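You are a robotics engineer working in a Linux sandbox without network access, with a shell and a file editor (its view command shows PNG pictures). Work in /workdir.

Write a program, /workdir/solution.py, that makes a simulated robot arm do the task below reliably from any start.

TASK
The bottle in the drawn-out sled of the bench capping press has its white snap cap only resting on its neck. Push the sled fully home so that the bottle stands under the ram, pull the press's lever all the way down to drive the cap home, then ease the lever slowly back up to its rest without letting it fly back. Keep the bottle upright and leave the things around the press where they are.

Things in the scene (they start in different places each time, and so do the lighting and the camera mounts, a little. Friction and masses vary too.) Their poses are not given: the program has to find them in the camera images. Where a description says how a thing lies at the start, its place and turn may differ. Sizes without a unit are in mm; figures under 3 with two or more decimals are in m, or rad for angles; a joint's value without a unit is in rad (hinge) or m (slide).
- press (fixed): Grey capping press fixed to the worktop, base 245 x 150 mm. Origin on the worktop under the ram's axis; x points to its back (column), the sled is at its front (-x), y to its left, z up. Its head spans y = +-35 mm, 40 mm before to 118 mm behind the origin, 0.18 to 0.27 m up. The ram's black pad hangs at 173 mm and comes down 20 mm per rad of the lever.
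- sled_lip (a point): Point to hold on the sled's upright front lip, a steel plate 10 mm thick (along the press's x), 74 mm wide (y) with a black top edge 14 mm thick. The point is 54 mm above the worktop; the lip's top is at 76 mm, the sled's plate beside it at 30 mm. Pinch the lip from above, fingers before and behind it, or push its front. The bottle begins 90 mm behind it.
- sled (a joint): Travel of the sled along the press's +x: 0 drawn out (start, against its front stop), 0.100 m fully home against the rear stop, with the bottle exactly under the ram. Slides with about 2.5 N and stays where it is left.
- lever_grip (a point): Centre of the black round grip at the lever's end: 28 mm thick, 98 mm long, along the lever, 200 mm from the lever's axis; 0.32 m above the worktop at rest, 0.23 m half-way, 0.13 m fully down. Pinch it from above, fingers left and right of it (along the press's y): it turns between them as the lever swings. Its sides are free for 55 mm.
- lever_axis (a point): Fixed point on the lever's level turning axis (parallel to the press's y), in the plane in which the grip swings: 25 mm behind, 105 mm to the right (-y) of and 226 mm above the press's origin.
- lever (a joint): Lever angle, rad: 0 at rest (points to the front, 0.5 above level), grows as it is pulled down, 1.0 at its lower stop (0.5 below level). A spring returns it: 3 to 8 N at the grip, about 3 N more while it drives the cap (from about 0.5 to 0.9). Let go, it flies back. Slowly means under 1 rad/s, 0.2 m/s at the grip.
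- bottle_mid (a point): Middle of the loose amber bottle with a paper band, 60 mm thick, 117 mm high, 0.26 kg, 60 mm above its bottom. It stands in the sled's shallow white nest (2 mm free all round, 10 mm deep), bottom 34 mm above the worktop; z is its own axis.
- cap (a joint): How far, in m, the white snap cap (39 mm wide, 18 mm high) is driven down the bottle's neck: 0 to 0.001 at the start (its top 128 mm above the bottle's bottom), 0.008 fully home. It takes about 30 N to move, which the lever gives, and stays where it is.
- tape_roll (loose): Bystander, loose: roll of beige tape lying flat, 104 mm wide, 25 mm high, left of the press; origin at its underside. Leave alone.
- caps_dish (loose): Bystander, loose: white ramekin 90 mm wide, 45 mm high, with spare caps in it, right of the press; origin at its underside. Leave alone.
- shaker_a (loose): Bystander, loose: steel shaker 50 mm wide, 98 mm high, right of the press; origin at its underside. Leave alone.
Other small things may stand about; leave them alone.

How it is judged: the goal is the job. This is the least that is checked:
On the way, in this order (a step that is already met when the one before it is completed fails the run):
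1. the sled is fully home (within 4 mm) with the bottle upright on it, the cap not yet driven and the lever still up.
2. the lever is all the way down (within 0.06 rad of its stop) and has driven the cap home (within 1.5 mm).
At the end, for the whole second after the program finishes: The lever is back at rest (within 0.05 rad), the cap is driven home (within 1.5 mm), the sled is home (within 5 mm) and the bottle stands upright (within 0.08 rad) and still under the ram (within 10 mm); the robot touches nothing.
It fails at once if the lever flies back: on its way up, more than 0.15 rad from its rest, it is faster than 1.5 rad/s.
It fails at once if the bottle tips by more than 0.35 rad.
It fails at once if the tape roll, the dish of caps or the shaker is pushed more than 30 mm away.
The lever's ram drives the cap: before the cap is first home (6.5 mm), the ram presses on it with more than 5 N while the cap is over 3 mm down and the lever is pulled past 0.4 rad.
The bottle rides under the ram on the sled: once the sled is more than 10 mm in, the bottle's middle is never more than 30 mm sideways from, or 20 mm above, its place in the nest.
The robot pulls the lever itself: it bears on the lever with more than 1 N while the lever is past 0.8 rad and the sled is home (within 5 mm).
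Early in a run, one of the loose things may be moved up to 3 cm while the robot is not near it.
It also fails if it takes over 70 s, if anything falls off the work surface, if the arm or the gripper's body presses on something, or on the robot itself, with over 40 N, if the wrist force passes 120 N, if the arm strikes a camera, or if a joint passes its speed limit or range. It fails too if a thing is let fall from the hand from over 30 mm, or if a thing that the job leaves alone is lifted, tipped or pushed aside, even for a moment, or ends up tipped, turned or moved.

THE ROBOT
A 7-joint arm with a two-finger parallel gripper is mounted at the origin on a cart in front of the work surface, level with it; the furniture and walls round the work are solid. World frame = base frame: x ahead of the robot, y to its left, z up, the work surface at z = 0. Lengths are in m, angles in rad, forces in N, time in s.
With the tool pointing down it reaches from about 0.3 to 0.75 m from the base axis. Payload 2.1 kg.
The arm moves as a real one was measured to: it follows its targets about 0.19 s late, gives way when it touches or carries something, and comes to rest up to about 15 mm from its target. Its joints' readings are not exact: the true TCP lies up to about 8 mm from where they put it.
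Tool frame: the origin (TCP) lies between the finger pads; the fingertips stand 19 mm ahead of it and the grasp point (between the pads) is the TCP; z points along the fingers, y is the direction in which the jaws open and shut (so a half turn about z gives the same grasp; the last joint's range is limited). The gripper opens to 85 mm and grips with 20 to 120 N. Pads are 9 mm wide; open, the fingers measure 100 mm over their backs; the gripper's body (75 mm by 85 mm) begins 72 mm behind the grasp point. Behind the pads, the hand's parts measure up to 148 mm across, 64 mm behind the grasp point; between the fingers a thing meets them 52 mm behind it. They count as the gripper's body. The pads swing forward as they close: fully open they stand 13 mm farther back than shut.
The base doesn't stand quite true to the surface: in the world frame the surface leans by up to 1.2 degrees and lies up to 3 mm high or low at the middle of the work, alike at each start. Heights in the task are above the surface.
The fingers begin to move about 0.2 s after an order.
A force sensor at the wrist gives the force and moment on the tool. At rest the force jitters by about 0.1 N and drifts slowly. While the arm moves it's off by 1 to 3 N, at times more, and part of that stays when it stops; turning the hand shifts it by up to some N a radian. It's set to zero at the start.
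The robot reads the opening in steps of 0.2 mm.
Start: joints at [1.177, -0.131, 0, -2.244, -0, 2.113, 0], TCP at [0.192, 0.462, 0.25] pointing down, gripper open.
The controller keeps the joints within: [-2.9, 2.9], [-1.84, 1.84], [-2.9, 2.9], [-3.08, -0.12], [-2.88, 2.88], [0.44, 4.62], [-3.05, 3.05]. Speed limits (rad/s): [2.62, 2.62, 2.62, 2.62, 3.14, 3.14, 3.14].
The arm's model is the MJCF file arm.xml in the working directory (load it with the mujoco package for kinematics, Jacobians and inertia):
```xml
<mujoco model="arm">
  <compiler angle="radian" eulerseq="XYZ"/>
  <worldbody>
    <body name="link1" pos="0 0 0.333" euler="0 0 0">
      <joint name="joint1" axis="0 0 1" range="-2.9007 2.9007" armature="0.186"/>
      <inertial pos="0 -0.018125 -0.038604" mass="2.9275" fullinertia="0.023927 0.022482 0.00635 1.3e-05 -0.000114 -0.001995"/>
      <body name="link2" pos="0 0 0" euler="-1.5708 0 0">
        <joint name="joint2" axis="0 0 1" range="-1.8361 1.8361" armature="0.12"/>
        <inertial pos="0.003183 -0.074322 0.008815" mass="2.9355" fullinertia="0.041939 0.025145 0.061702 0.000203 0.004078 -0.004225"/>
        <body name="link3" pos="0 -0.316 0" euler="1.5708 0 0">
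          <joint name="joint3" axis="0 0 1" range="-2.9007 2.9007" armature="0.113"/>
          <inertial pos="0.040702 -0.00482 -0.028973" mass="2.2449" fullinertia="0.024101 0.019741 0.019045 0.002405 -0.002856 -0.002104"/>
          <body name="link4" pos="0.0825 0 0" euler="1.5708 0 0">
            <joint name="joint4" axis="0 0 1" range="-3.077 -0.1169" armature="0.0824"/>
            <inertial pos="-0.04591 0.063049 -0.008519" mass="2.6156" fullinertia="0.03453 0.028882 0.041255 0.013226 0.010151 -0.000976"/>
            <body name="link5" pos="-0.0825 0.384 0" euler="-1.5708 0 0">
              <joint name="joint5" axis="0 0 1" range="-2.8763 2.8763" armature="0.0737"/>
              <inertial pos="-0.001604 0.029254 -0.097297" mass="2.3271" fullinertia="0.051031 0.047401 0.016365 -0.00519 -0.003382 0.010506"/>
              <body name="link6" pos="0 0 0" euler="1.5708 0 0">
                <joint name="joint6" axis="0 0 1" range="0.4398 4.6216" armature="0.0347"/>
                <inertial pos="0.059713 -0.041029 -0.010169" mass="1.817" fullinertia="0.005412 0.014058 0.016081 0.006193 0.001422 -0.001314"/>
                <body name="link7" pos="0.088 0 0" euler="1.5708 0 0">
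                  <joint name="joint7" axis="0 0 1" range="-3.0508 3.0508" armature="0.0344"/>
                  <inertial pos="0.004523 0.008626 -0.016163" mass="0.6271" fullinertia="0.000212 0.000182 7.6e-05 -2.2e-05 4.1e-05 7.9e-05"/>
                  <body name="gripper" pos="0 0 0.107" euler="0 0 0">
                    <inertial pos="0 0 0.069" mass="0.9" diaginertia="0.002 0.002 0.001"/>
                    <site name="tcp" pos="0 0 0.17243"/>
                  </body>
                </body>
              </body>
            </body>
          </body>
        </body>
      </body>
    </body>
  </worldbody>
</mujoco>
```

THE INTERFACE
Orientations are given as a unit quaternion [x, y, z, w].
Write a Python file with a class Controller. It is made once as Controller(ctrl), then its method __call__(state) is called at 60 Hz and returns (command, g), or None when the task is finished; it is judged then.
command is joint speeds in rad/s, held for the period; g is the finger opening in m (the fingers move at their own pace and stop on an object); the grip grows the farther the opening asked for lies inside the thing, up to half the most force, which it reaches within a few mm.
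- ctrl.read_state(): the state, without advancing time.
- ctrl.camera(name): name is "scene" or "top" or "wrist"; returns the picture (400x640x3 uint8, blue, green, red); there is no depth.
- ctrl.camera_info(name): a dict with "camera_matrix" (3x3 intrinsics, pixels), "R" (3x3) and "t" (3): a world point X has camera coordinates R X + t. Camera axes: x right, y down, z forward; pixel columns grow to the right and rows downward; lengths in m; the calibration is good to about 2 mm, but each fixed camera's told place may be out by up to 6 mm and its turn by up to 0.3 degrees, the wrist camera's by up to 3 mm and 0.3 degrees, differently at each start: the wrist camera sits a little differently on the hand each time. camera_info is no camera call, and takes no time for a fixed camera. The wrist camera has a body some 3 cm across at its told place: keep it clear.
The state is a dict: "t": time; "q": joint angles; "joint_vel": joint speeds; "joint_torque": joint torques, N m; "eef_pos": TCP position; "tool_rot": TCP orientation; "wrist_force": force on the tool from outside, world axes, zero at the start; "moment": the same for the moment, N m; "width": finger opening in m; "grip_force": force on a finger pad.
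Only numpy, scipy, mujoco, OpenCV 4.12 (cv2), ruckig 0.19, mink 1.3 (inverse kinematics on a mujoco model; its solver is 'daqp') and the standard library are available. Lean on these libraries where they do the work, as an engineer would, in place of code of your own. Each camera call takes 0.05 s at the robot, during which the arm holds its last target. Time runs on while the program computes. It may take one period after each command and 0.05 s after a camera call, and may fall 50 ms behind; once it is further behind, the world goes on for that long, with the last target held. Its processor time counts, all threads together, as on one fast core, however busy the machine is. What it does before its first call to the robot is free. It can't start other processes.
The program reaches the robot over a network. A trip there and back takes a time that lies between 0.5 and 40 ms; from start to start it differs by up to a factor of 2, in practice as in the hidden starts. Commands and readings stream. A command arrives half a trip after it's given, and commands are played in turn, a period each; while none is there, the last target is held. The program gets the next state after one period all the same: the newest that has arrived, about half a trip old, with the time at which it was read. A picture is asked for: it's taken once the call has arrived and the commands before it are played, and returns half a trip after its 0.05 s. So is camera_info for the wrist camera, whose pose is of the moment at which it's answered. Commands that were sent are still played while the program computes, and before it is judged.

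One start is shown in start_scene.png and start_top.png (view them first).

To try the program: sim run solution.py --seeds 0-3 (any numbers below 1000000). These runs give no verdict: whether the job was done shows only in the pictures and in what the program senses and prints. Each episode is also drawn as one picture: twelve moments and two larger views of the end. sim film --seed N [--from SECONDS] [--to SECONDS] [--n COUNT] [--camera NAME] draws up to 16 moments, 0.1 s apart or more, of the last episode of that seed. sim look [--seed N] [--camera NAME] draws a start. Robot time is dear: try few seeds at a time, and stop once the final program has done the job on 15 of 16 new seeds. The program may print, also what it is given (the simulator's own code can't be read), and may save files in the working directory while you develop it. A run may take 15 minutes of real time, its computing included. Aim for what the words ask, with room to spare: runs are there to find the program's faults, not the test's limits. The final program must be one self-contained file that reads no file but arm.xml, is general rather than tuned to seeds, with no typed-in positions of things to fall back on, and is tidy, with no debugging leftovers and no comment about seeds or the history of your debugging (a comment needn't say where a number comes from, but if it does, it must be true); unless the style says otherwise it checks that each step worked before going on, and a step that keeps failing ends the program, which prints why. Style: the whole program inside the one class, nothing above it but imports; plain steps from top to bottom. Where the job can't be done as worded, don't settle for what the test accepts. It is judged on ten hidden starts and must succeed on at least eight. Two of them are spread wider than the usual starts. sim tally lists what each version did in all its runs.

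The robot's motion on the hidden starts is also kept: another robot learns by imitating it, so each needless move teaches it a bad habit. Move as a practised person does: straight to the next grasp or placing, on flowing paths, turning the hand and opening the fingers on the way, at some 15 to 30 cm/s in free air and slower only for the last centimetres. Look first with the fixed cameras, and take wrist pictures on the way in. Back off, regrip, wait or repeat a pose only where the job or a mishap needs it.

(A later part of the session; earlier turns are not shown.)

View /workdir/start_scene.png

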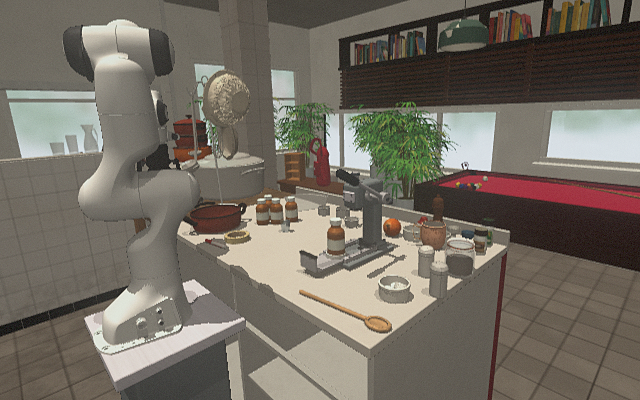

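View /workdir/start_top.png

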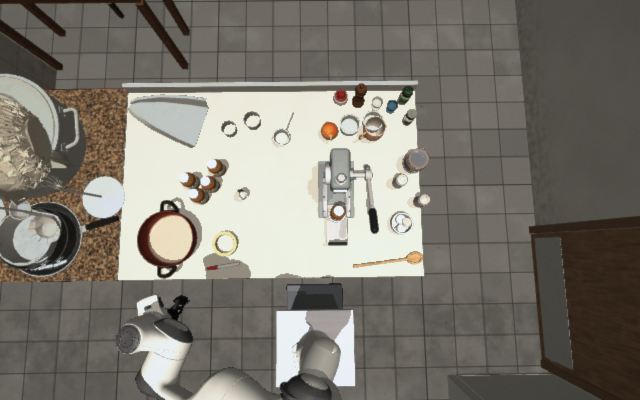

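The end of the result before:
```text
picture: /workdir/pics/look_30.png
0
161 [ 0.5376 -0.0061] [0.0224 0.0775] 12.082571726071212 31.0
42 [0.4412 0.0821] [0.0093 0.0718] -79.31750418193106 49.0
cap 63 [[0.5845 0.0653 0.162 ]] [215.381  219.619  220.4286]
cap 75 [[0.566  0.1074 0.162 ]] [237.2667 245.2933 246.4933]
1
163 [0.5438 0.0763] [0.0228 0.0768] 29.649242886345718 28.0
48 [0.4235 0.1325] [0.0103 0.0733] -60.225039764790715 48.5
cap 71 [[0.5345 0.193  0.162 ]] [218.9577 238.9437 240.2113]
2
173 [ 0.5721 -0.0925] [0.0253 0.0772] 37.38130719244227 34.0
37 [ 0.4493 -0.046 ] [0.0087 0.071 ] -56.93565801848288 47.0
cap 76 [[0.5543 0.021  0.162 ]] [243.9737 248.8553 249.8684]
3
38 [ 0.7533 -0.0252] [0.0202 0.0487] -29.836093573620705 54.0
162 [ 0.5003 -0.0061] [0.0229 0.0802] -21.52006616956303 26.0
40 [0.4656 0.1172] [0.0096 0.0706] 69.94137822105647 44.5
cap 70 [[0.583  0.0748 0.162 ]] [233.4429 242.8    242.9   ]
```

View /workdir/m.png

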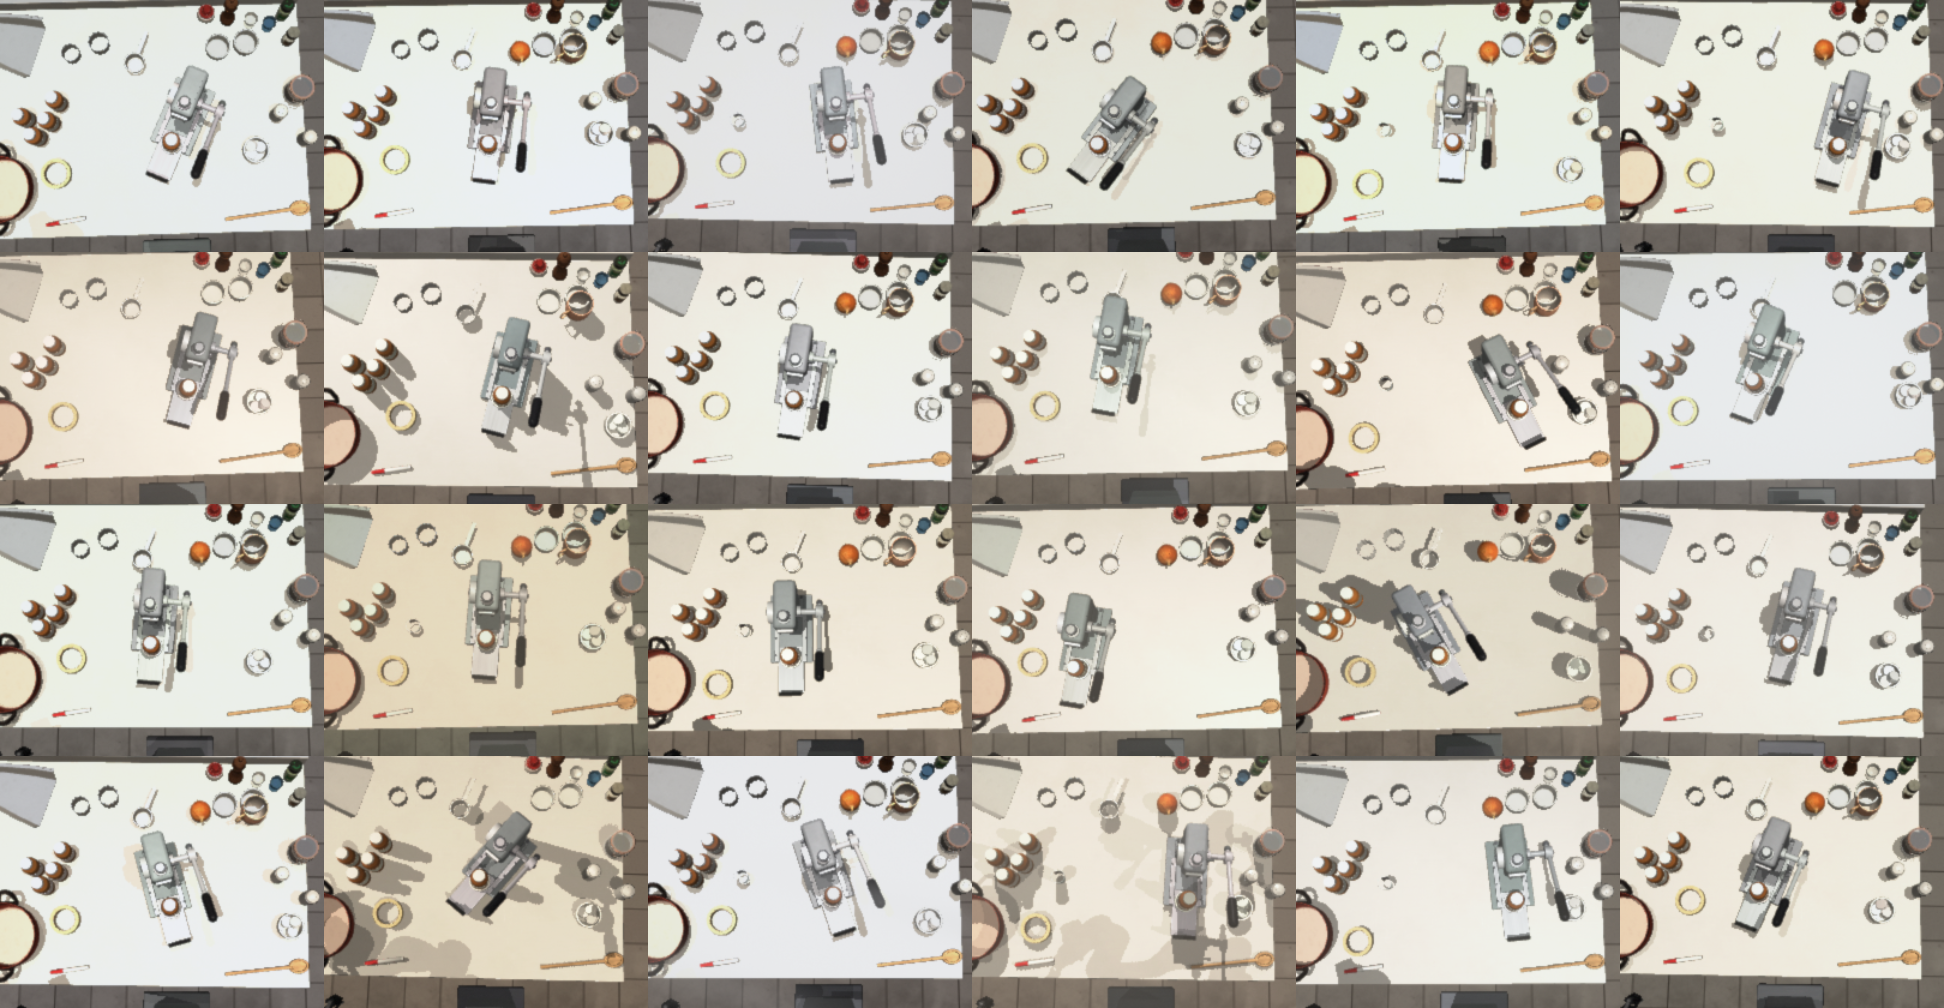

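```bash
cd /workdir; python -c "
import cv2,numpy as np
L=[(13,340),(16,275),(22,255),(26,305),(28,335),(18,280),(23,285),(24,310)]
im=[cv2.resize(cv2.imread(f'pics/look_{i}.png')[130:270,x-60:x+60],None,fx=4,fy=4,interpolation=0) for i,x in L]
cv2.imwrite('m.png',np.vstack([np.hstack(im[i:i+4]) for i in range(0,8,4)]))"
```

View /workdir/m.png

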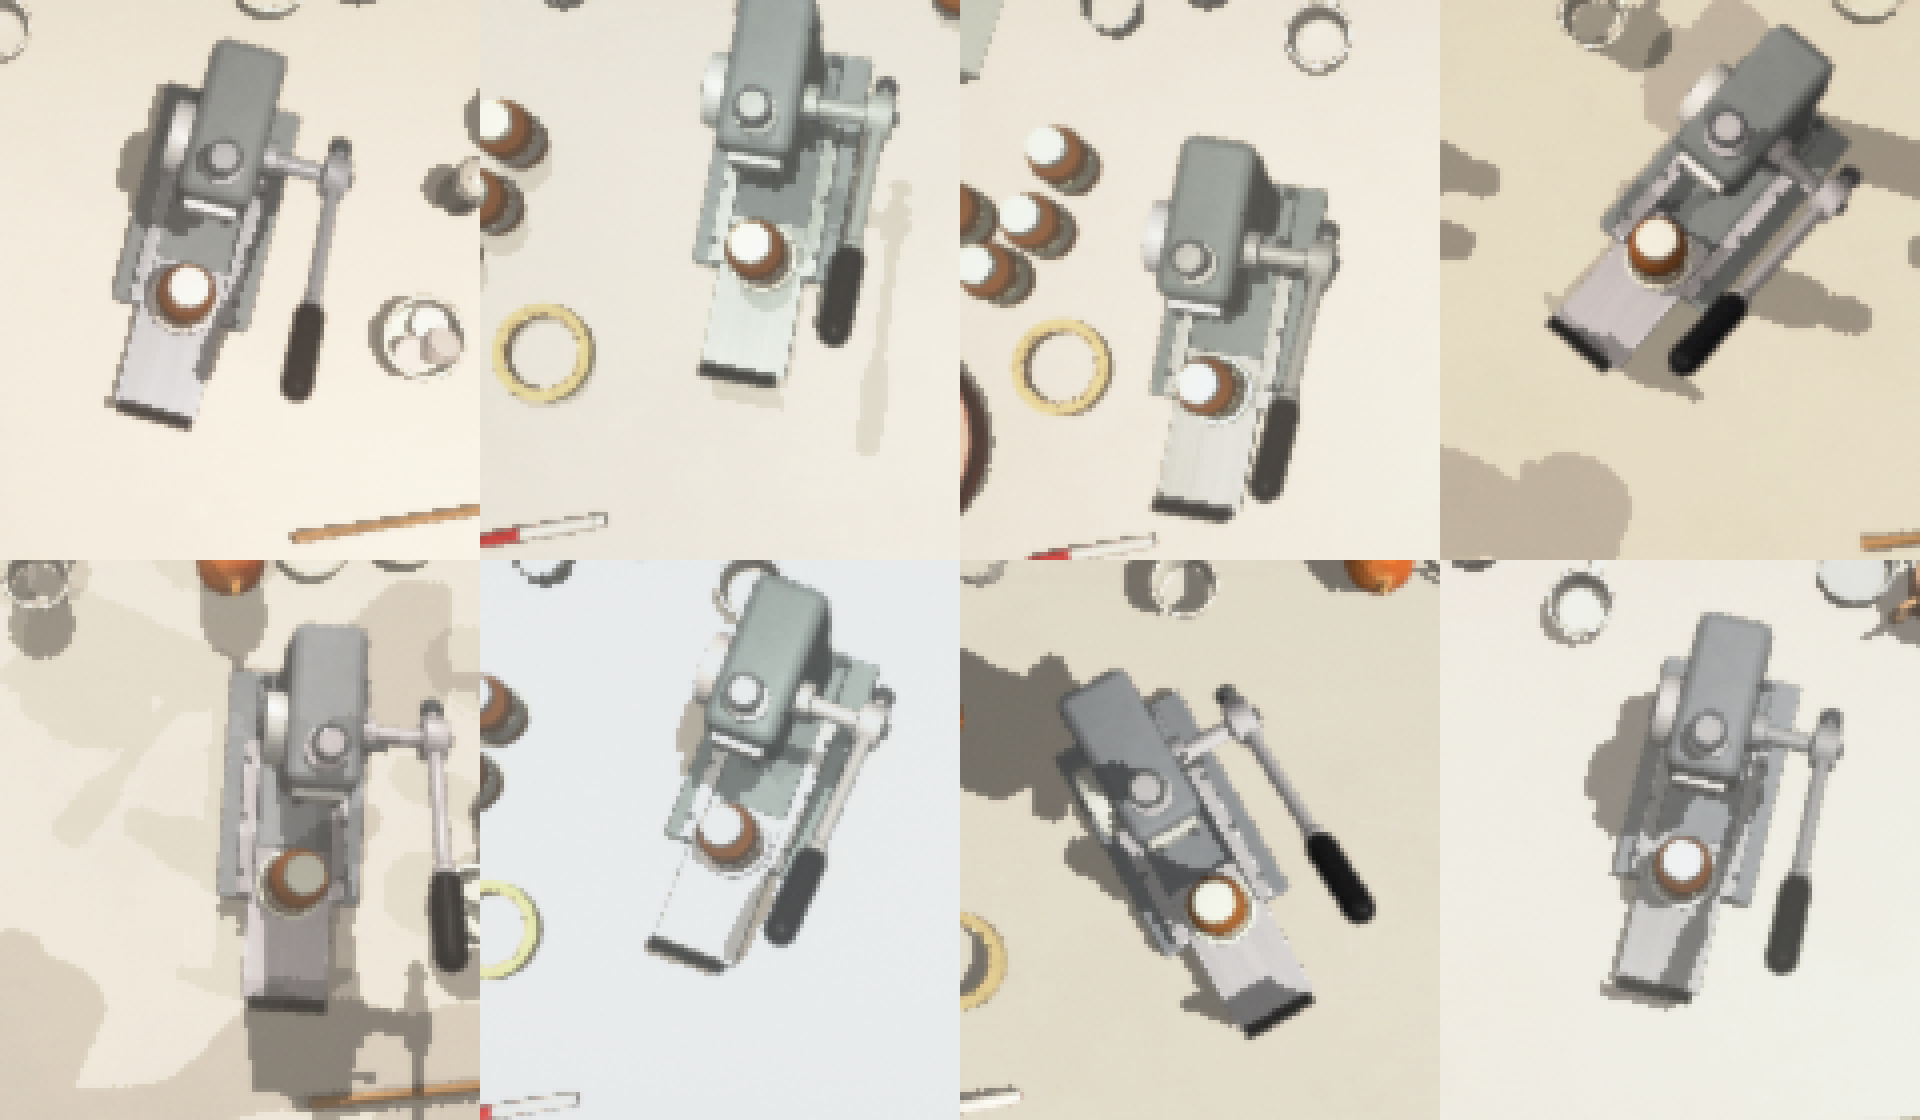

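```bash
cd /workdir; cat > solution.py <<'E'
from collections import deque

import cv2
import mink
import mujoco
import numpy as np
import ruckig
from scipy.interpolate import BSpline
from scipy.optimize import least_squares
from scipy.spatial.transform import Rotation, Slerp


class Controller:
    """Pushes the capping press's sled home, pulls its lever down and eases it back up.

    A press pose is (x, y, z, yaw) in the world. Paths and parts are given in the press's frame.
    """

    DT = 1 / 60
    ARM_LAG = 0.19

    # The press, with the sled drawn out and the lever at rest.
    LIP_TOP = np.array([-0.225, 0.0, 0.076])
    BOTTLE_SHOULDER = np.array([-0.100, 0.0, 0.130])
    SLED_TRAVEL = 0.100
    LEVER_AXIS = np.array([0.025, -0.105, 0.226])
    LEVER_LENGTH = 0.200
    LEVER_RISE = 0.5
    LEVER_STOP = 1.0
    GRIP_WIDTH = 0.028

    OPEN = 0.085
    SHUT = 0.0
    PINCH = 0.018
    PUSH_HEIGHT = 0.068
    PUSH_REACH = 0.014  # from the TCP to the lip's middle while the fingers bear on it
    PUSH_LEAN = 0.35    # leaning to the left keeps the wrist clear of the raised lever

    class Failure(Exception):
        """A step did not work; the message says why."""

    def __init__(self, ctrl):
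        self.ctrl = ctrl
        model = mujoco.MjModel.from_xml_path("arm.xml")
        self.plan = mink.Configuration(model)
        self.actual = mink.Configuration(model)
        self.hand_task = mink.FrameTask("tcp", "site", position_cost=1.0, orientation_cost=0.5)
        self.elbow_task = mink.PostureTask(model, cost=[0, 0, 0.01, 0, 0, 0, 0])
        self.limits = [
            mink.ConfigurationLimit(model, min_distance_from_limits=0.06),
            mink.VelocityLimit(model, {f"joint{i}": 1.8 for i in range(1, 8)}),
        ]
        self.steps = self.job()

    def __call__(self, state):
        self.state = state
        try:
            return next(self.steps, None)
        except self.Failure as failure:
            print(f"Stopped: {failure}")
            return None

    # ------------------------------------------------------------------ the job

    def job(self):
        self.start()
        self.find_press()
        yield from self.reach_sled()
        yield from self.push_sled()
        yield from self.reach_lever()
        yield from self.pinch_lever()
        yield from self.pull_lever()
        yield from self.raise_lever()
        yield from self.let_go()
        print("Done: sled home, lever pulled to its stop and eased back to rest.")

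    def start(self):
        q = np.array(self.state["q"])
        self.plan.update(q)
        self.elbow_task.set_target(q)
        self.sent = q.copy()
        self.trim = np.zeros(7)
        self.history = deque([(self.state["t"], q)], maxlen=40)
        self.opening = self.OPEN
        self.force = np.zeros(3)
        self.wrist_matrix, to_camera = self.calibration("wrist")
        self.wrist_mount = to_camera @ self.hand_pose(q)

    def find_press(self):
        """Finds the press in the top camera's picture."""
        matrix, to_camera = self.calibration("top")
        projection = matrix @ to_camera[:3]
        for _ in range(3):
            picture = self.ctrl.camera("top")
            guess = self.search(picture, projection)
            if guess is None:
                continue
            parts = [self.lip_shape(), self.grip_shape()]
            pose = self.fit(picture, projection, parts, guess, (0.01, 0.01, 1e-4, 0.05), 3)
            if pose is not None:
                self.press = pose
                self.frame = pose.copy()
                return
        raise self.Failure("the press is not to be seen in the top camera")

    def reach_sled(self):
        """Sweeps down in front of the lip, shutting the fingers and looking at the lip on the way."""
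        here, hand = self.planned()
        touch = self.LIP_TOP[0] - self.PUSH_REACH
        z = self.PUSH_HEIGHT
        path = [here, (touch - 0.03, 0.14, here[2]), (touch - 0.035, 0.0, z + 0.07),
                (touch - 0.04, 0.0, z), (touch - 0.012, 0.0, z)]
        turn = Slerp([0, 1], Rotation.concatenate([hand, self.hand_down(self.PUSH_LEAN)]))
        looked = False
        for point, done, left in self.route(path, 0.28, end_speed=0.06):
            if left < 0.2 and not looked:
                looked = True
                self.look(self.lip_shape())
            if done > 0.3:
                self.opening = self.SHUT
            yield self.drive(point, turn(self.ease(done, 0, 0.9)))

    def push_sled(self):
        """Pushes the lip until the rear stop pushes back."""
        here, hand = self.planned()
        home = self.LIP_TOP[0] - self.PUSH_REACH + self.SLED_TRAVEL
        free = self.force[0]
        for x in self.pace(here[0], home - 0.005, 0.11, 0.4, start_speed=0.06, end_speed=0.035):
            yield self.drive((x, 0, self.PUSH_HEIGHT), hand)
            if free - self.force[0] > 15:
                break
        while free - self.force[0] < 9 and x < home + 0.03:
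            x += 0.035 * self.DT
            yield self.drive((x, 0, self.PUSH_HEIGHT), hand)
        short = home - self.position()[0]
        if free - self.force[0] < 9:
            raise self.Failure("the fingers did not meet the sled's rear stop")
        if short > 0.015:
            raise self.Failure(f"the sled jammed {short * 1000:.0f} mm short of home")

    def reach_lever(self):
        """Rises on the lever's left, opens the fingers and comes down astride the grip."""
        here, hand = self.planned()
        grip = self.on_arc(0.0)
        path = [here, here + (-0.045, 0.005, 0.005), (grip[0] - 0.02, 0.03, 0.25),
                (grip[0], 0.01, 0.41), grip + (0, 0, 0.10), grip + (0, 0, 0.04), grip]
        turn = Slerp([0, 1], Rotation.concatenate([hand, self.hand_down()]))
        looked = False
        for point, done, left in self.route(path, 0.28):
            if left < 0.05 and not looked:
                looked = True
                self.look(self.grip_shape())
            if done > 0.35:
                self.opening = self.OPEN
            yield self.drive(point, turn(self.ease(done, 0.1, 0.8)))

    def pinch_lever(self):
        self.opening = self.PINCH
        self.free = self.force.copy()
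        for _ in range(120):
            yield self.drive(self.on_arc(0.0), self.hand_down())
            if self.holding():
                self.give = np.zeros(3)
                return
        raise self.Failure("the fingers did not close on the lever's grip")

    def pull_lever(self):
        """Swings the lever down until its stop pushes back."""
        for angle in self.pace(0.0, self.LEVER_STOP - 0.03, 0.7, 2.0, end_speed=0.15):
            yield self.swing(angle)
        while self.lever_load() < 20 and angle < self.LEVER_STOP + 0.25:
            angle += 0.15 * self.DT
            yield self.swing(angle)
        self.angle = angle

    def raise_lever(self):
        for angle in self.pace(self.angle, 0.0, 0.6, 1.5):
            yield self.swing(angle)
        for _ in range(20):
            yield self.swing(0.0)

    def let_go(self):
        here, hand = self.planned()
        self.opening = self.OPEN
        while self.state["width"] < self.GRIP_WIDTH + 0.015:
            yield self.drive(here, hand, trim_rate=0)
        for rise in self.pace(0.0, 0.07, 0.2, 0.8):
            yield self.drive(here + (0, 0, rise), hand, trim_rate=0)

    # ------------------------------------------------------------------ the lever

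    def on_arc(self, angle):
        """The grip's centre at a lever angle."""
        rise = self.LEVER_RISE - angle
        return self.LEVER_AXIS + self.LEVER_LENGTH * np.array([-np.cos(rise), 0, np.sin(rise)])

    def tangent(self, angle):
        """The direction in which the grip moves as the lever is pulled."""
        rise = self.LEVER_RISE - angle
        return np.array([-np.sin(rise), 0, -np.cos(rise)])

    def lever_angle(self):
        x, _, z = self.position() - self.LEVER_AXIS
        return self.LEVER_RISE - np.arctan2(z, -x)

    def lever_load(self):
        return -(self.force - self.free) @ self.tangent(self.lever_angle())

    def holding(self):
        return self.state["grip_force"] > 15 and abs(self.state["width"] - self.GRIP_WIDTH) < 0.006

    def swing(self, angle):
        """One step along the lever's arc, giving way to any force across it."""
        tangent = self.tangent(self.lever_angle())
        force = self.force - self.free
        across = force - (force @ tangent) * tangent
        self.give += 0.003 * self.DT * (across - np.clip(across, -2, 2))
        return self.drive(self.on_arc(angle) + self.give, self.hand_down())

    # ------------------------------------------------------------------ moving

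    def drive(self, point, hand, trim_rate=2.0):
        """The command that takes the hand to a pose in the press's frame."""
        self.frame += (self.press - self.frame) * self.DT / 0.12
        target = np.eye(4)
        target[:3, :3], target[:3, 3] = hand.as_matrix(), point
        self.hand_task.set_target(mink.SE3.from_matrix(self.placing(self.frame) @ target))
        speeds = mink.solve_ik(self.plan, [self.hand_task, self.elbow_task], self.DT, "daqp",
                               damping=1e-4, limits=self.limits)
        self.plan.integrate_inplace(speeds, self.DT)

        # The arm sags and sticks: trim the targets by how far it is from the plan of one lag ago.
        self.history.append((self.state["t"], self.plan.q))
        times, planned = map(np.array, zip(*self.history))
        due = [np.interp(self.state["t"] - self.ARM_LAG, times, joint) for joint in planned.T]
        self.trim = np.clip(self.trim + trim_rate * self.DT * (due - self.state["q"]), -0.12, 0.12)

        force = self.placing(self.frame)[:3, :3].T @ self.state["wrist_force"]
        self.force += 0.4 * (force - self.force)

        command = np.clip((self.plan.q + self.trim - self.sent) / self.DT, -2.0, 2.0)
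        self.sent += command * self.DT
        return command, self.opening

    def pace(self, start, end, speed, acceleration, start_speed=0.0, end_speed=0.0):
        """Values from start to end, one a period, on a jerk-limited profile."""
        move = ruckig.InputParameter(1)
        move.current_position, move.current_velocity = [start], [start_speed]
        move.target_position, move.target_velocity = [end], [end_speed]
        move.max_velocity, move.max_acceleration = [speed], [acceleration]
        move.max_jerk = [8 * acceleration]
        profile = ruckig.Trajectory(1)
        ruckig.Ruckig(1).calculate(move, profile)
        for t in np.arange(self.DT, profile.duration + self.DT, self.DT):
            yield profile.at_time(t)[0][0]

    def route(self, corners, speed, end_speed=0.0):
        """(point, share done, distance left) along a spline that rounds off the corners."""
        knots = np.r_[0, 0, 0, np.linspace(0, 1, len(corners) - 2), 1, 1, 1]
        points = BSpline(knots, np.array(corners), 3)(np.linspace(0, 1, 400))
        along = np.r_[0, np.cumsum(np.linalg.norm(np.diff(points, axis=0), axis=1))]
        for s in self.pace(0.0, along[-1], speed, 0.45, end_speed=end_speed):
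            point = np.array([np.interp(s, along, axis) for axis in points.T])
            yield point, s / along[-1], along[-1] - s

    @staticmethod
    def ease(done, begin, end):
        share = np.clip((done - begin) / (end - begin), 0, 1)
        return share * share * (3 - 2 * share)

    @staticmethod
    def hand_down(lean=0.0):
        """The hand pointing down with its jaws across the press, leaning to the press's left."""
        return Rotation.from_euler("x", np.pi - lean)

    @staticmethod
    def placing(pose):
        """The matrix from the press's frame to the world."""
        cos, sin = np.cos(pose[3]), np.sin(pose[3])
        return np.array([[cos, -sin, 0, pose[0]], [sin, cos, 0, pose[1]], [0, 0, 1, pose[2]], [0, 0, 0, 1]])

    def hand_pose(self, q):
        self.actual.update(q)
        return self.actual.get_transform_frame_to_world("tcp", "site").as_matrix()

    def planned(self):
        """The planned TCP and hand orientation in the press's frame."""
        pose = np.linalg.inv(self.placing(self.frame)) @ self.hand_pose(self.plan.q)
        return pose[:3, 3], Rotation.from_matrix(pose[:3, :3])

    def position(self):
        """The measured TCP in the press's frame."""
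        return (np.linalg.inv(self.placing(self.frame)) @ np.r_[self.state["eef_pos"], 1])[:3]

    # ------------------------------------------------------------------ seeing

    def calibration(self, name):
        info = self.ctrl.camera_info(name)
        to_camera = np.eye(4)
        to_camera[:3, :3], to_camera[:3, 3] = info["R"], info["t"]
        return np.array(info["camera_matrix"]), to_camera

    def lip_shape(self):
        """The corners of the lip's black top edge."""
        return self.LIP_TOP + [(x, y, z) for x in (-0.007, 0.007) for y in (-0.037, 0.037) for z in (-0.006, 0)]

    def grip_shape(self):
        """Points on the black grip, a round bar with blunt ends."""
        along, up = (self.on_arc(0.0) - self.LEVER_AXIS) / self.LEVER_LENGTH, -self.tangent(0.0)
        rings = [(-0.049, 0.010), (-0.040, 0.014), (0.040, 0.014), (0.049, 0.008)]
        return self.on_arc(0.0) + [s * along + radius * (np.cos(a) * up + (0, np.sin(a), 0))
                                   for s, radius in rings for a in np.arange(24) * np.pi / 12]

    def search(self, picture, projection):
        """The rough pose at which a dark lip, a dark grip and an amber bottle all show, or None."""
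        cell, size, middle = 0.004, 260, np.array([0.6, 0.0, 0.0])
        hue, saturation, value = cv2.split(cv2.cvtColor(picture, cv2.COLOR_BGR2HSV))
        amber = np.float32((hue > 3) & (hue < 22) & (saturation > 100))
        light = np.log(np.float32(value) + 10)
        best, found = 0.0, None
        for yaw in np.radians(np.arange(-90, 91, 3)):
            placing = self.placing([*middle, yaw])

            def spread(image, part, box):
                """For each place of the press on a grid turned by yaw: the image's mean over the part."""
                corner = part - (cell * size / 2, cell * size / 2, 0)
                grid = np.array([[cell, 0, corner[0]], [0, cell, corner[1]], [0, 0, corner[2]], [0, 0, 1]])
                view = cv2.warpPerspective(image, projection @ placing @ grid, (size, size),
                                           flags=cv2.INTER_LINEAR | cv2.WARP_INVERSE_MAP,
                                           borderMode=cv2.BORDER_REPLICATE)
                return cv2.blur(view, box)

            def darker(view, shift, axis):
                sides = np.minimum(np.roll(view, shift, axis), np.roll(view, -shift, axis))
                return np.clip(sides - view, 0, 1)

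            score = (darker(spread(light, self.LIP_TOP, (1, 15)), 3, 1)
                     * darker(spread(light, self.on_arc(0.0), (19, 5)), 6, 0)
                     * np.minimum(spread(amber, self.BOTTLE_SHOULDER, (17, 17)) / 0.2, 1))
            _, peak, _, place = cv2.minMaxLoc(score)
            if peak > best:
                origin = placing @ [*(cell * (np.array(place) - size / 2)), 0, 1]
                best, found = peak, np.r_[origin[:3], yaw]
        self.dbg = best
        return found if best > 0.05 else None

    def look(self, part):
        """Corrects the press's pose from a wrist picture of one part, if the part shows clearly."""
        before = self.state
        picture = self.ctrl.camera("wrist")
        after = self.ctrl.read_state()
        share = np.clip(1 - 0.05 / max(after["t"] - before["t"], 0.05), 0, 1)
        q = before["q"] + share * (after["q"] - before["q"])
        projection = self.wrist_matrix @ (self.wrist_mount @ np.linalg.inv(self.hand_pose(q)))[:3]
        pose = self.fit(picture, projection, [part], self.press, (0.01, 0.01, 0.005, 0.01), 24)
        if pose is not None and np.linalg.norm(pose[:3] - self.press[:3]) < 0.03:
            self.press = pose

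    def pixels(self, points, projection, pose):
        seen = np.c_[points, np.ones(len(points))] @ (projection @ self.placing(pose)).T
        return seen[:, :2] / seen[:, 2:]

    def outline(self, part, projection, pose):
        """Points spaced evenly round a convex part's silhouette, and their outward normals in the picture."""
        seen = self.pixels(part, projection, pose)
        hull = cv2.convexHull(np.float32(seen), returnPoints=False).ravel()
        hull = np.r_[hull, hull[0]]
        sides = np.diff(seen[hull], axis=0)
        along = np.r_[0, np.cumsum(np.linalg.norm(sides, axis=1))]
        marks = (np.arange(60) + 0.5) / 60 * along[-1]
        points = np.column_stack([np.interp(marks, along, axis) for axis in part[hull].T])
        normals = sides[np.searchsorted(along, marks) - 1] @ [[0, -1], [1, 0]]
        return points, normals / np.linalg.norm(normals, axis=1, keepdims=True)

    def fit(self, picture, projection, parts, guess, doubt, reach):
        """The pose near guess that lays the dark parts' outlines on the picture's edges, or None.

        doubt is how far the guess may be out; reach is how far to look for edges, in pixels.
        """
        light = cv2.GaussianBlur(np.float32(picture.max(axis=2)), (0, 0), 0.7)
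        pose = guess
        for span in np.geomspace(reach, 2.5, 4):
            points, normals = map(np.vstack, zip(*[self.outline(part, projection, pose) for part in parts]))
            seen = self.pixels(points, projection, pose)
            steps = np.arange(-span - 0.5, span + 0.6, 0.25)
            probes = np.float32(seen[:, None] + steps[:, None] * normals[:, None])
            profile = cv2.remap(light, probes, None, cv2.INTER_LINEAR, borderMode=cv2.BORDER_REPLICATE)
            rise = np.diff(np.log(profile + 30), axis=1)
            rise = rise[:, :-3] + rise[:, 1:-2] + rise[:, 2:-1] + rise[:, 3:]
            clear = rise.max(axis=1) > 0.06
            edges = seen + steps[2:-2][rise.argmax(axis=1), None] * normals

            def misses(trial):
                return np.sum((self.pixels(points, projection, trial) - edges) * normals, axis=1)

            pose = least_squares(lambda trial: np.r_[0.3 * misses(trial)[clear] / (span / 2.5), (trial - guess) / doubt],
                                 pose, loss="soft_l1", f_scale=0.3, x_scale=doubt, max_nfev=8).x
        self.dbg2 = (np.mean(clear & (np.abs(misses(pose)) < 1.5)), edges, self.pixels(points, projection, pose))
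        return pose if np.mean(clear & (np.abs(misses(pose)) < 1.5)) > 0.55 else None
E
cat > t1.py <<'E'
import pickle,cv2,numpy as np,time
from solution import Controller
cv2.setNumThreads(1)
np.set_printoptions(precision=4,suppress=True)
c=Controller(None);out=[]
for k in range(28):
    d=pickle.load(open(f'd/p{k if k<4 else 3}.pkl','rb'));im,i=d['top']
    if k>=4: im=cv2.imread(f'pics/look_{k+3}.png')
    P=np.array(i['camera_matrix'])@np.c_[i['R'],i['t']]
    t=time.process_time();g=c.search(im,P);t1=time.process_time()
    p=c.fit(im,P,[c.lip_shape(),c.grip_shape()],g,(.01,.01,1e-4,.05),3)
    print(k,g,p,round(c.dbg,3),round(c.dbg2[0],2),round(t1-t,3),round(time.process_time()-t1,3))
    v=cv2.resize(im,None,fx=4,fy=4,interpolation=0)
    for u in c.dbg2[2]: cv2.circle(v,tuple(np.int32(u*4+2)),1,(0,0,255),-1)
    u=np.int32(c.pixels(np.array([[-.1,0,.162]]),P,p)[0]*4+2);cv2.circle(v,tuple(u),3,(255,0,0),-1)
    out.append(v[u[1]-60:u[1]+200,u[0]-110:u[0]+180])
cv2.imwrite('m.png',np.vstack([np.hstack(out[i:i+7]) for i in range(0,28,7)]))
E
python t1.py
```

View /workdir/m.png

```text
0 [0.6597 0.1231 0.     0.2094] [ 0.6617  0.1269 -0.      0.2072] 0.937 0.88 0.258 0.028
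1 [0.632  0.218  0.     0.3665] [ 0.6222  0.2382 -0.      0.4953] 1.0 0.88 0.243 0.029
2 [0.6333 0.0835 0.     0.6283] [ 0.6364  0.0785 -0.      0.601 ] 0.828 0.92 0.262 0.026
3 [ 0.6681  0.0192  0.     -0.4712] [ 0.6755  0.0354 -0.     -0.3897] 1.0 0.91 0.252 0.025
4 [ 0.6491 -0.0175  0.     -0.4189] [ 0.653  -0.0145  0.     -0.4041] 1.0 0.88 0.248 0.024
5 [ 0.653   0.028   0.     -0.1571] [ 0.6565  0.0332 -0.     -0.1497] 0.937 0.87 0.258 0.028
6 [ 0.6551 -0.0264  0.      0.1047] [ 0.6554 -0.0271  0.      0.0949] 0.26 0.97 0.239 0.014
7 [ 0.6104  0.0901  0.     -0.8378] [ 0.6286  0.1068  0.     -0.6759] 1.0 0.86 0.128 0.017
8 [ 0.6547  0.0456  0.     -0.2094] [ 0.6593  0.0553  0.     -0.128 ] 1.0 0.84 0.124 0.016
9 [ 0.6382 -0.151   0.     -0.2618] [ 0.64   -0.1499 -0.     -0.2615] 0.998 0.9 0.137 0.016
10 [ 0.6751 -0.0665  0.     -0.3142] [ 0.6766 -0.0627  0.     -0.2914] 0.627 0.91 0.129 0.015
11 [ 0.6451 -0.0387  0.     -0.3665] [ 0.6466 -0.0326 -0.     -0.327 ] 1.0 0.91 0.136 0.016
12 [ 0.6427  0.1001  0.     -0.1047] [ 0.6451  0.0954 -0.     -0.1528] 0.918 0.88 0.134 0.016
13 [ 0.7278  0.1201  0.     -0.2094] [ 0.7273  0.1223 -0.     -0.1932] 0.545 1.0 0.126 0.016
14 [ 0.6021 -0.1129  0.      0.4189] [ 0.6031 -0.1088  0.      0.4333] 0.884 0.72 0.13 0.025
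15 [ 0.6979  0.121   0.     -0.3665] [ 0.6989  0.1202  0.     -0.342 ] 0.258 0.92 0.262 0.026
16 [ 0.6636  0.0683  0.     -0.2094] [ 0.6675  0.0826 -0.     -0.1084] 1.0 0.9 0.261 0.026
17 [ 0.6806  0.0398  0.     -0.1047] [ 0.6834  0.0411  0.     -0.101 ] 0.479 0.95 0.241 0.023
18 [ 0.6316  0.1093  0.     -0.1047] [ 0.6332  0.13   -0.      0.0043] 1.0 0.88 0.262 0.029
19 [ 0.5957  0.2299  0.     -0.2094] [ 0.5962  0.2352 -0.     -0.171 ] 0.621 0.93 0.147 0.017
20 [0.6256 0.1612 0.     0.4712] [ 0.6256  0.1601 -0.      0.4642] 0.903 0.93 0.133 0.014
21 [ 0.6682  0.0216  0.     -0.1571] [ 0.6655  0.0129  0.     -0.2165] 0.22 0.8 0.146 0.027
22 [0.6311 0.0539 0.     0.2618] [ 0.6326  0.0537 -0.      0.2412] 0.884 0.92 0.255 0.018
23 [ 0.6962  0.      0.     -0.7854] [ 0.7035  0.0076  0.     -0.7375] 1.0 0.9 0.133 0.017
24 [0.6608 0.0071 0.     0.3142] [0.6631 0.0067 0.     0.2976] 0.32 0.98 0.133 0.016
25 [ 0.6532 -0.131   0.     -0.0524] [ 0.6519 -0.133   0.     -0.0777] 0.253 0.92 0.141 0.016
26 [ 0.6492 -0.1235  0.      0.1047] [ 0.6487 -0.1243  0.      0.0979] 0.561 0.92 0.136 0.015
27 [ 0.6722  0.08    0.     -0.4712] [ 0.6792  0.0934 -0.     -0.3987] 1.0 0.89 0.133 0.017
```

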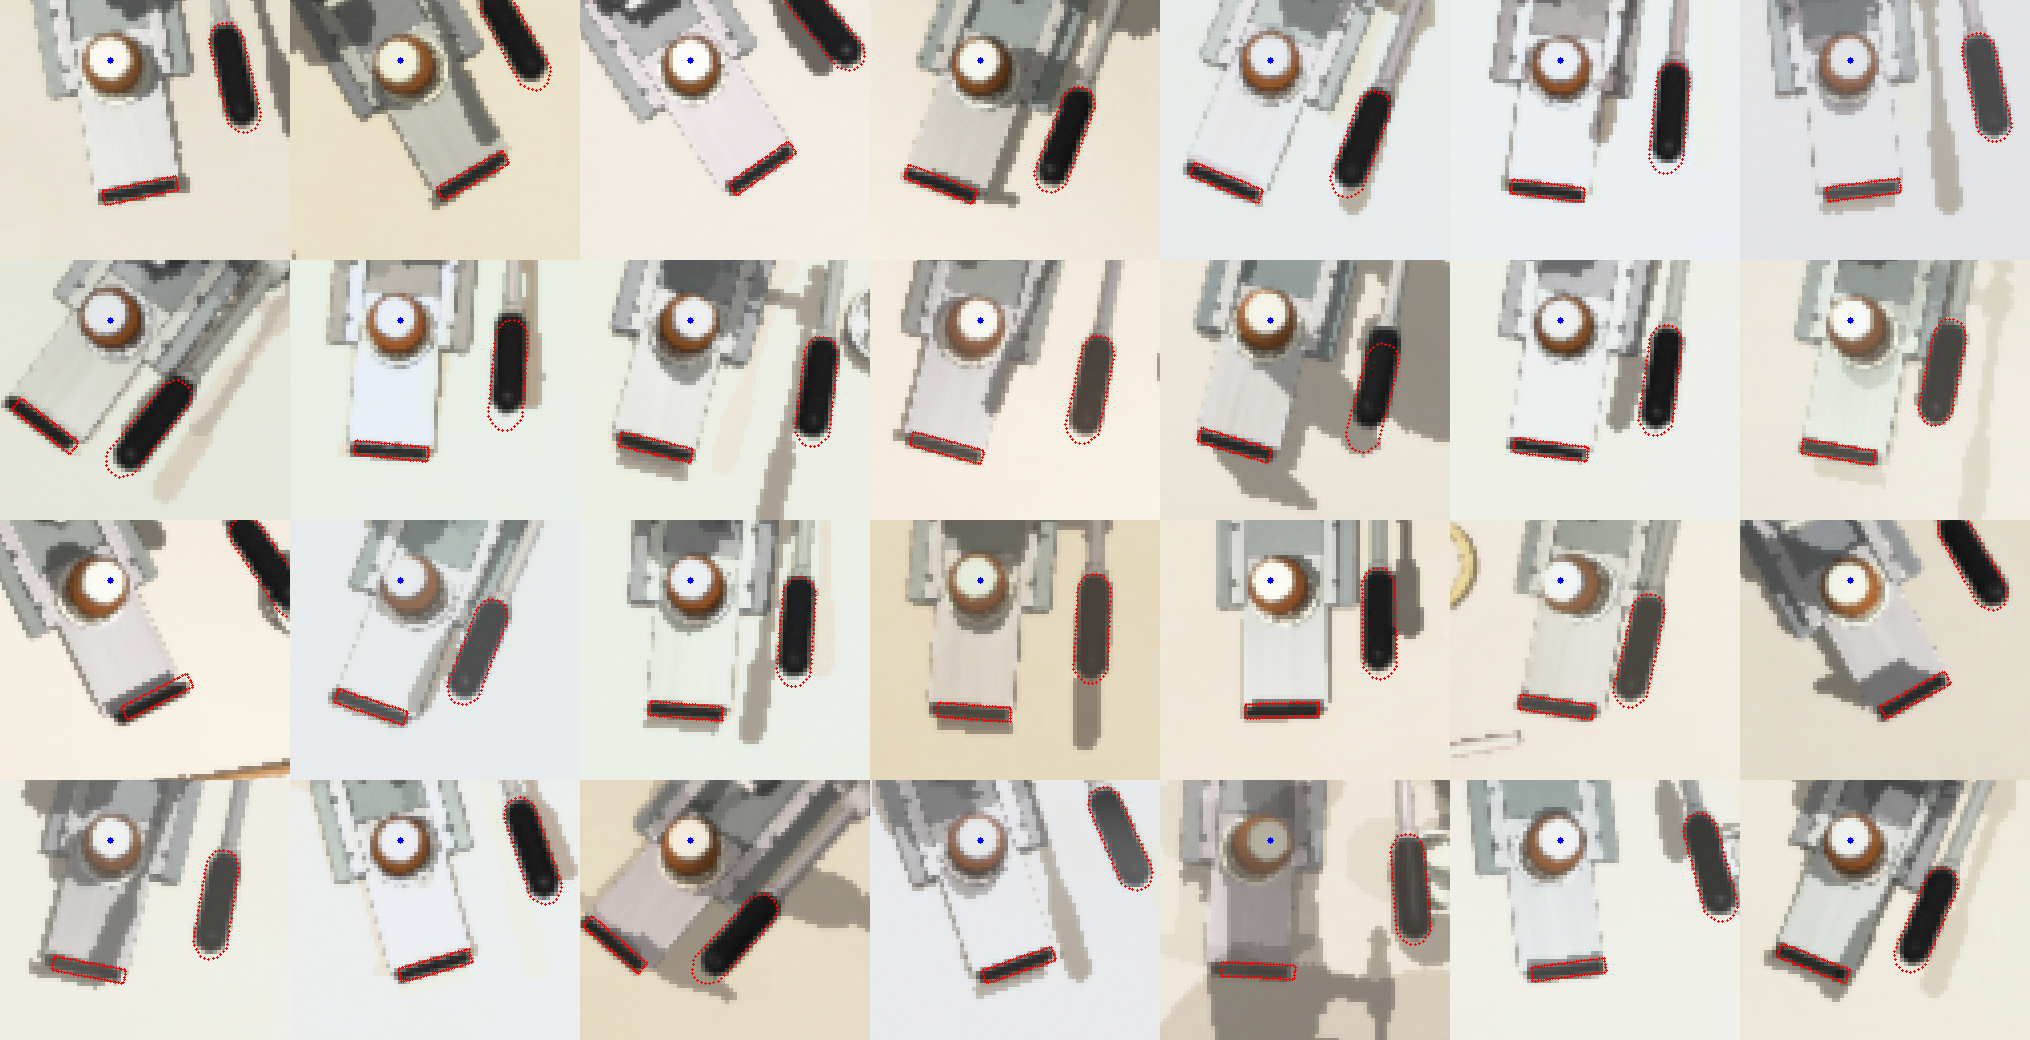

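```bash
cd /workdir; sed -i 's/return np.clip(sides - view, 0, 1)/return np.maximum(sides - view, 0)/' solution.py; python t1.py | cut -c1-110| head -12
cat > wrap.txt <<'E'

import pickle, os, time
_Base=Controller
class _Spy:
    def __init__(s,c,log): s.c=c; s.log=log
    def camera(s,n):
        p=s.c.camera(n); s.log['pics'].append((n,p)); return p
    def __getattr__(s,k): return getattr(s.c,k)
class Controller(_Base):
    def __init__(s,ctrl):
        s.log=dict(pics=[],rows=[],fits=[]); super().__init__(_Spy(ctrl,s.log))
    def fit(s,pic,P,parts,g,*a):
        t=time.process_time();r=super().fit(pic,P,parts,g,*a)
        s.log['fits'].append((pic,P,parts,g,a,r,s.state['t']))
        np.set_printoptions(precision=4,suppress=True)
        print('fit t=%.2f'%s.state['t'],g,'->',r,'cpu %.3f'%(time.process_time()-t))
        return r
    def __call__(s,st):
        r=super().__call__(st)
        f=s.steps.gi_yieldfrom
        if r is not None:
            s.log['rows'].append(dict(st,phase=f.__name__ if f else '',plan=s.plan.q,sent=s.sent.copy(),frame=s.frame.copy(),pos=s.position(),ref=s.planned()[0],F=s.force.copy(),trim=s.trim.copy(),g=r[1],give=np.copy(getattr(s,'give',np.zeros(3)))))
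        else:
            k=len([f for f in os.listdir('d') if f.startswith('r')]); pickle.dump(s.log,open(f'd/r{k}.pkl','wb')); print('log',k)
        return r
E
cat > t2.py <<'E'
# kinematic dry run: lever clearance, joint margins, where the parts fall in the wrist picture
import pickle,numpy as np,mujoco
from solution import Controller
np.set_printoptions(precision=3,suppress=True,linewidth=200)
d=pickle.load(open('d/p0.pkl','rb'))
class C:
    def camera_info(s,n): return d[n][1]
m=mujoco.MjModel.from_xml_path('arm.xml');D=mujoco.MjData(m)
sph=[('link5',(0,0.05,0),.065),('link5',(0,.08,-.05),.05),('link5',(0,.08,-.12),.04),('link5',(0,0,-.22),.062),('link5',(0,.03,-.16),.05),('link6',(0,0,0.01),.058),('link6',(.045,0,0),.056),('link6',(.088,.03,0),.056),('link6',(.088,-.02,0),.05),('link7',(0,0,.075),.052),('link7',(.045,.045,.085),.032),('gripper',(0,0,.03),.05),('gripper',(0,0,.075),.05),('gripper',(-.078,.017,.02),.025)]
for x,y,yaw in [(.65,0,0),(.6,.25,-.8),(.7,.25,-.6),(.6,-.2,.7),(.58,0,0),(.75,0,0),(.65,-.2,-.9),(.6,.25,.9),(.56,0,.7),(.6,0,-.9)]:
    c=Controller(C());c.state=dict(d['st']);c.start();c.press=np.array([x,y,0,yaw]);c.frame=c.press.copy()
    info=[]
    def look(part):
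        P=c.wrist_matrix@(c.wrist_mount@np.linalg.inv(c.hand_pose(c.state['q'])))[:3];u=c.pixels(part,P,c.press);info.append(np.int32(np.r_[u.min(0),u.max(0)]))
    c.look=look;Q=[c.state['q']]*12;clr=1;ph={}
    def push():
        h,R=c.planned()
        for x in np.linspace(h[0],-.139,60): yield c.drive((x,0,c.PUSH_HEIGHT),R)
    def pull():
        for a in np.linspace(0,1.1,90): yield c.drive(c.on_arc(a),c.hand_down())
    for name,g in(('a',c.reach_sled()),('b',push()),('c',c.reach_lever()),('d',pull())):
        n=0;clr=1
        for cmd,_ in g:
            n+=1;Q.append(c.plan.q);c.state=dict(c.state,q=Q[-12],t=c.state['t']+1/60)
            D.qpos[:]=c.plan.q;mujoco.mj_kinematics(m,D)
            L=np.array([c.placing(c.press)@np.r_[c.LEVER_AXIS+(c.on_arc(0)-c.LEVER_AXIS)*s,1] for s in np.linspace(0,1.2,15)])[:,:3]
            if name!='d':
              for b,p,r in sph:
                w=D.body(b).xpos+D.body(b).xmat.reshape(3,3)@p;clr=min(clr,np.linalg.norm(L-w,axis=1).min()-r-.014)
        ph[name]=(round(n/60,1),round(float(clr),3))
    Q=np.array(Q);print((x,y,yaw),ph,info,'q4',Q[:,3].min().round(2),'v',(abs(np.diff(Q,axis=0)).max()*60).round(2))
E
python t2.py
```

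```text
0 [0.6628 0.1278 0.     0.2094] [ 0.6618  0.1276 -0.      0.2101] 1.936 0.88 0.146 0.017
1 [0.6233 0.2363 0.     0.4712] [ 0.6215  0.2395 -0.      0.5052] 2.053 0.89 0.142 0.015
2 [0.6333 0.0835 0.     0.6283] [ 0.6364  0.0785 -0.      0.601 ] 1.326 0.92 0.194 0.024
3 [ 0.679   0.0382  0.     -0.3665] [ 0.6768  0.0388 -0.     -0.3681] 1.907 0.92 0.214 0.024
4 [ 0.6491 -0.0175  0.     -0.4189] [ 0.653  -0.0145  0.     -0.4041] 1.994 0.88 0.209 0.023
5 [ 0.6563  0.0383  0.     -0.1047] [ 0.6568  0.0371 -0.     -0.1257] 2.236 0.86 0.21 0.022
6 [ 0.6551 -0.0264  0.      0.1047] [ 0.6554 -0.0271  0.      0.0949] 0.26 0.97 0.167 0.016
7 [ 0.6287  0.1054  0.     -0.6807] [ 0.6305  0.1087  0.     -0.6568] 2.505 0.84 0.132 0.017
8 [ 0.6595  0.065   0.     -0.0524] [ 0.6605  0.0641  0.     -0.0685] 2.117 0.82 0.134 0.016
9 [ 0.6392 -0.1472  0.     -0.2618] [ 0.6402 -0.1492 -0.     -0.2585] 1.553 0.9 0.14 0.017
10 [ 0.6751 -0.0665  0.     -0.3142] [ 0.6766 -0.0627  0.     -0.2914] 0.627 0.91 0.142 0.016
11 [ 0.65   -0.0147  0.     -0.2094] [ 0.652  -0.0161  0.     -0.2145] 1.35 0.87 0.141 0.016
(0.65, 0, 0) {'a': (2.8, 0.104), 'b': (1.0, 0.079), 'c': (2.6, 0.022), 'd': (1.5, 1.0)} [array([191, 187, 250, 224], dtype=int32), array([282, 159, 319, 255], dtype=int32)] q4 -2.73 v 0.73
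(0.6, 0.25, -0.8) {'a': (2.2, 0.06), 'b': (1.0, 0.047), 'c': (2.6, 0.022), 'd': (1.5, 1.0)} [array([248, 202, 290, 262], dtype=int32), array([282, 159, 319, 255], dtype=int32)] q4 -2.35 v 1.8
(0.7, 0.25, -0.6) {'a': (2.4, 0.069), 'b': (1.0, 0.049), 'c': (2.6, 0.022), 'd': (1.5, 1.0)} [array([233, 222, 285, 275], dtype=int32), array([282, 159, 319, 255], dtype=int32)] q4 -2.24 v 1.78
(0.6, -0.2, 0.7) {'a': (4.0, 0.104), 'b': (1.0, 0.085), 'c': (2.6, 0.022), 'd': (1.5, 1.0)} [array([210, 177, 269, 198], dtype=int32), array([282, 159, 319, 255], dtype=int32)] q4 -3.02 v 1.7
(0.58, 0, 0) {'a': (2.7, 0.104), 'b': (1.0, 0.074), 'c': (2.6, 0.022), 'd': (1.5, 1.0)} [array([187, 171, 247, 210], dtype=int32), array([282, 159, 319, 255], dtype=int32)] q4 -2.94 v 0.86
(0.75, 0, 0) {'a': (2.9, 0.104), 'b': (1.0, 0.085), 'c': (2.6, 0.022), 'd': (1.5, 1.0)} [array([198, 208, 255, 241], dtype=int32), array([282, 159, 319, 255], dtype=int32)] q4 -2.42 v 0.77
(0.65, -0.2, -0.9) {'a': (3.1, 0.083), 'b': (1.0, 0.055), 'c': (2.6, 0.022), 'd': (1.5, 1.0)} [array([224, 245, 280, 287], dtype=int32), array([282, 159, 319, 255], dtype=int32)] q4 -2.4 v 0.91
(0.6, 0.25, 0.9) {'a': (2.7, 0.104), 'b': (1.0, 0.085), 'c': (2.6, 0.022), 'd': (1.5, 1.0)} [array([198, 177, 259, 199], dtype=int32), array([282, 159, 319, 255], dtype=int32)] q4 -2.85 v 1.18
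(0.56, 0, 0.7) {'a': (3.3, 0.104), 'b': (1.0, 0.085), 'c': (2.6, 0.022), 'd': (1.5, 1.0)} [array([210, 172, 270, 194], dtype=int32), array([282, 159, 319, 255], dtype=int32)] q4 -3.02 v 1.8
(0.6, 0, -0.9) {'a': (2.5, 0.066), 'b': (1.0, 0.048), 'c': (2.6, 0.022), 'd': (1.5, 1.0)} [array([214, 207, 264, 261], dtype=int32), array([282, 159, 319, 255], dtype=int32)] q4 -2.62 v 1.35
```

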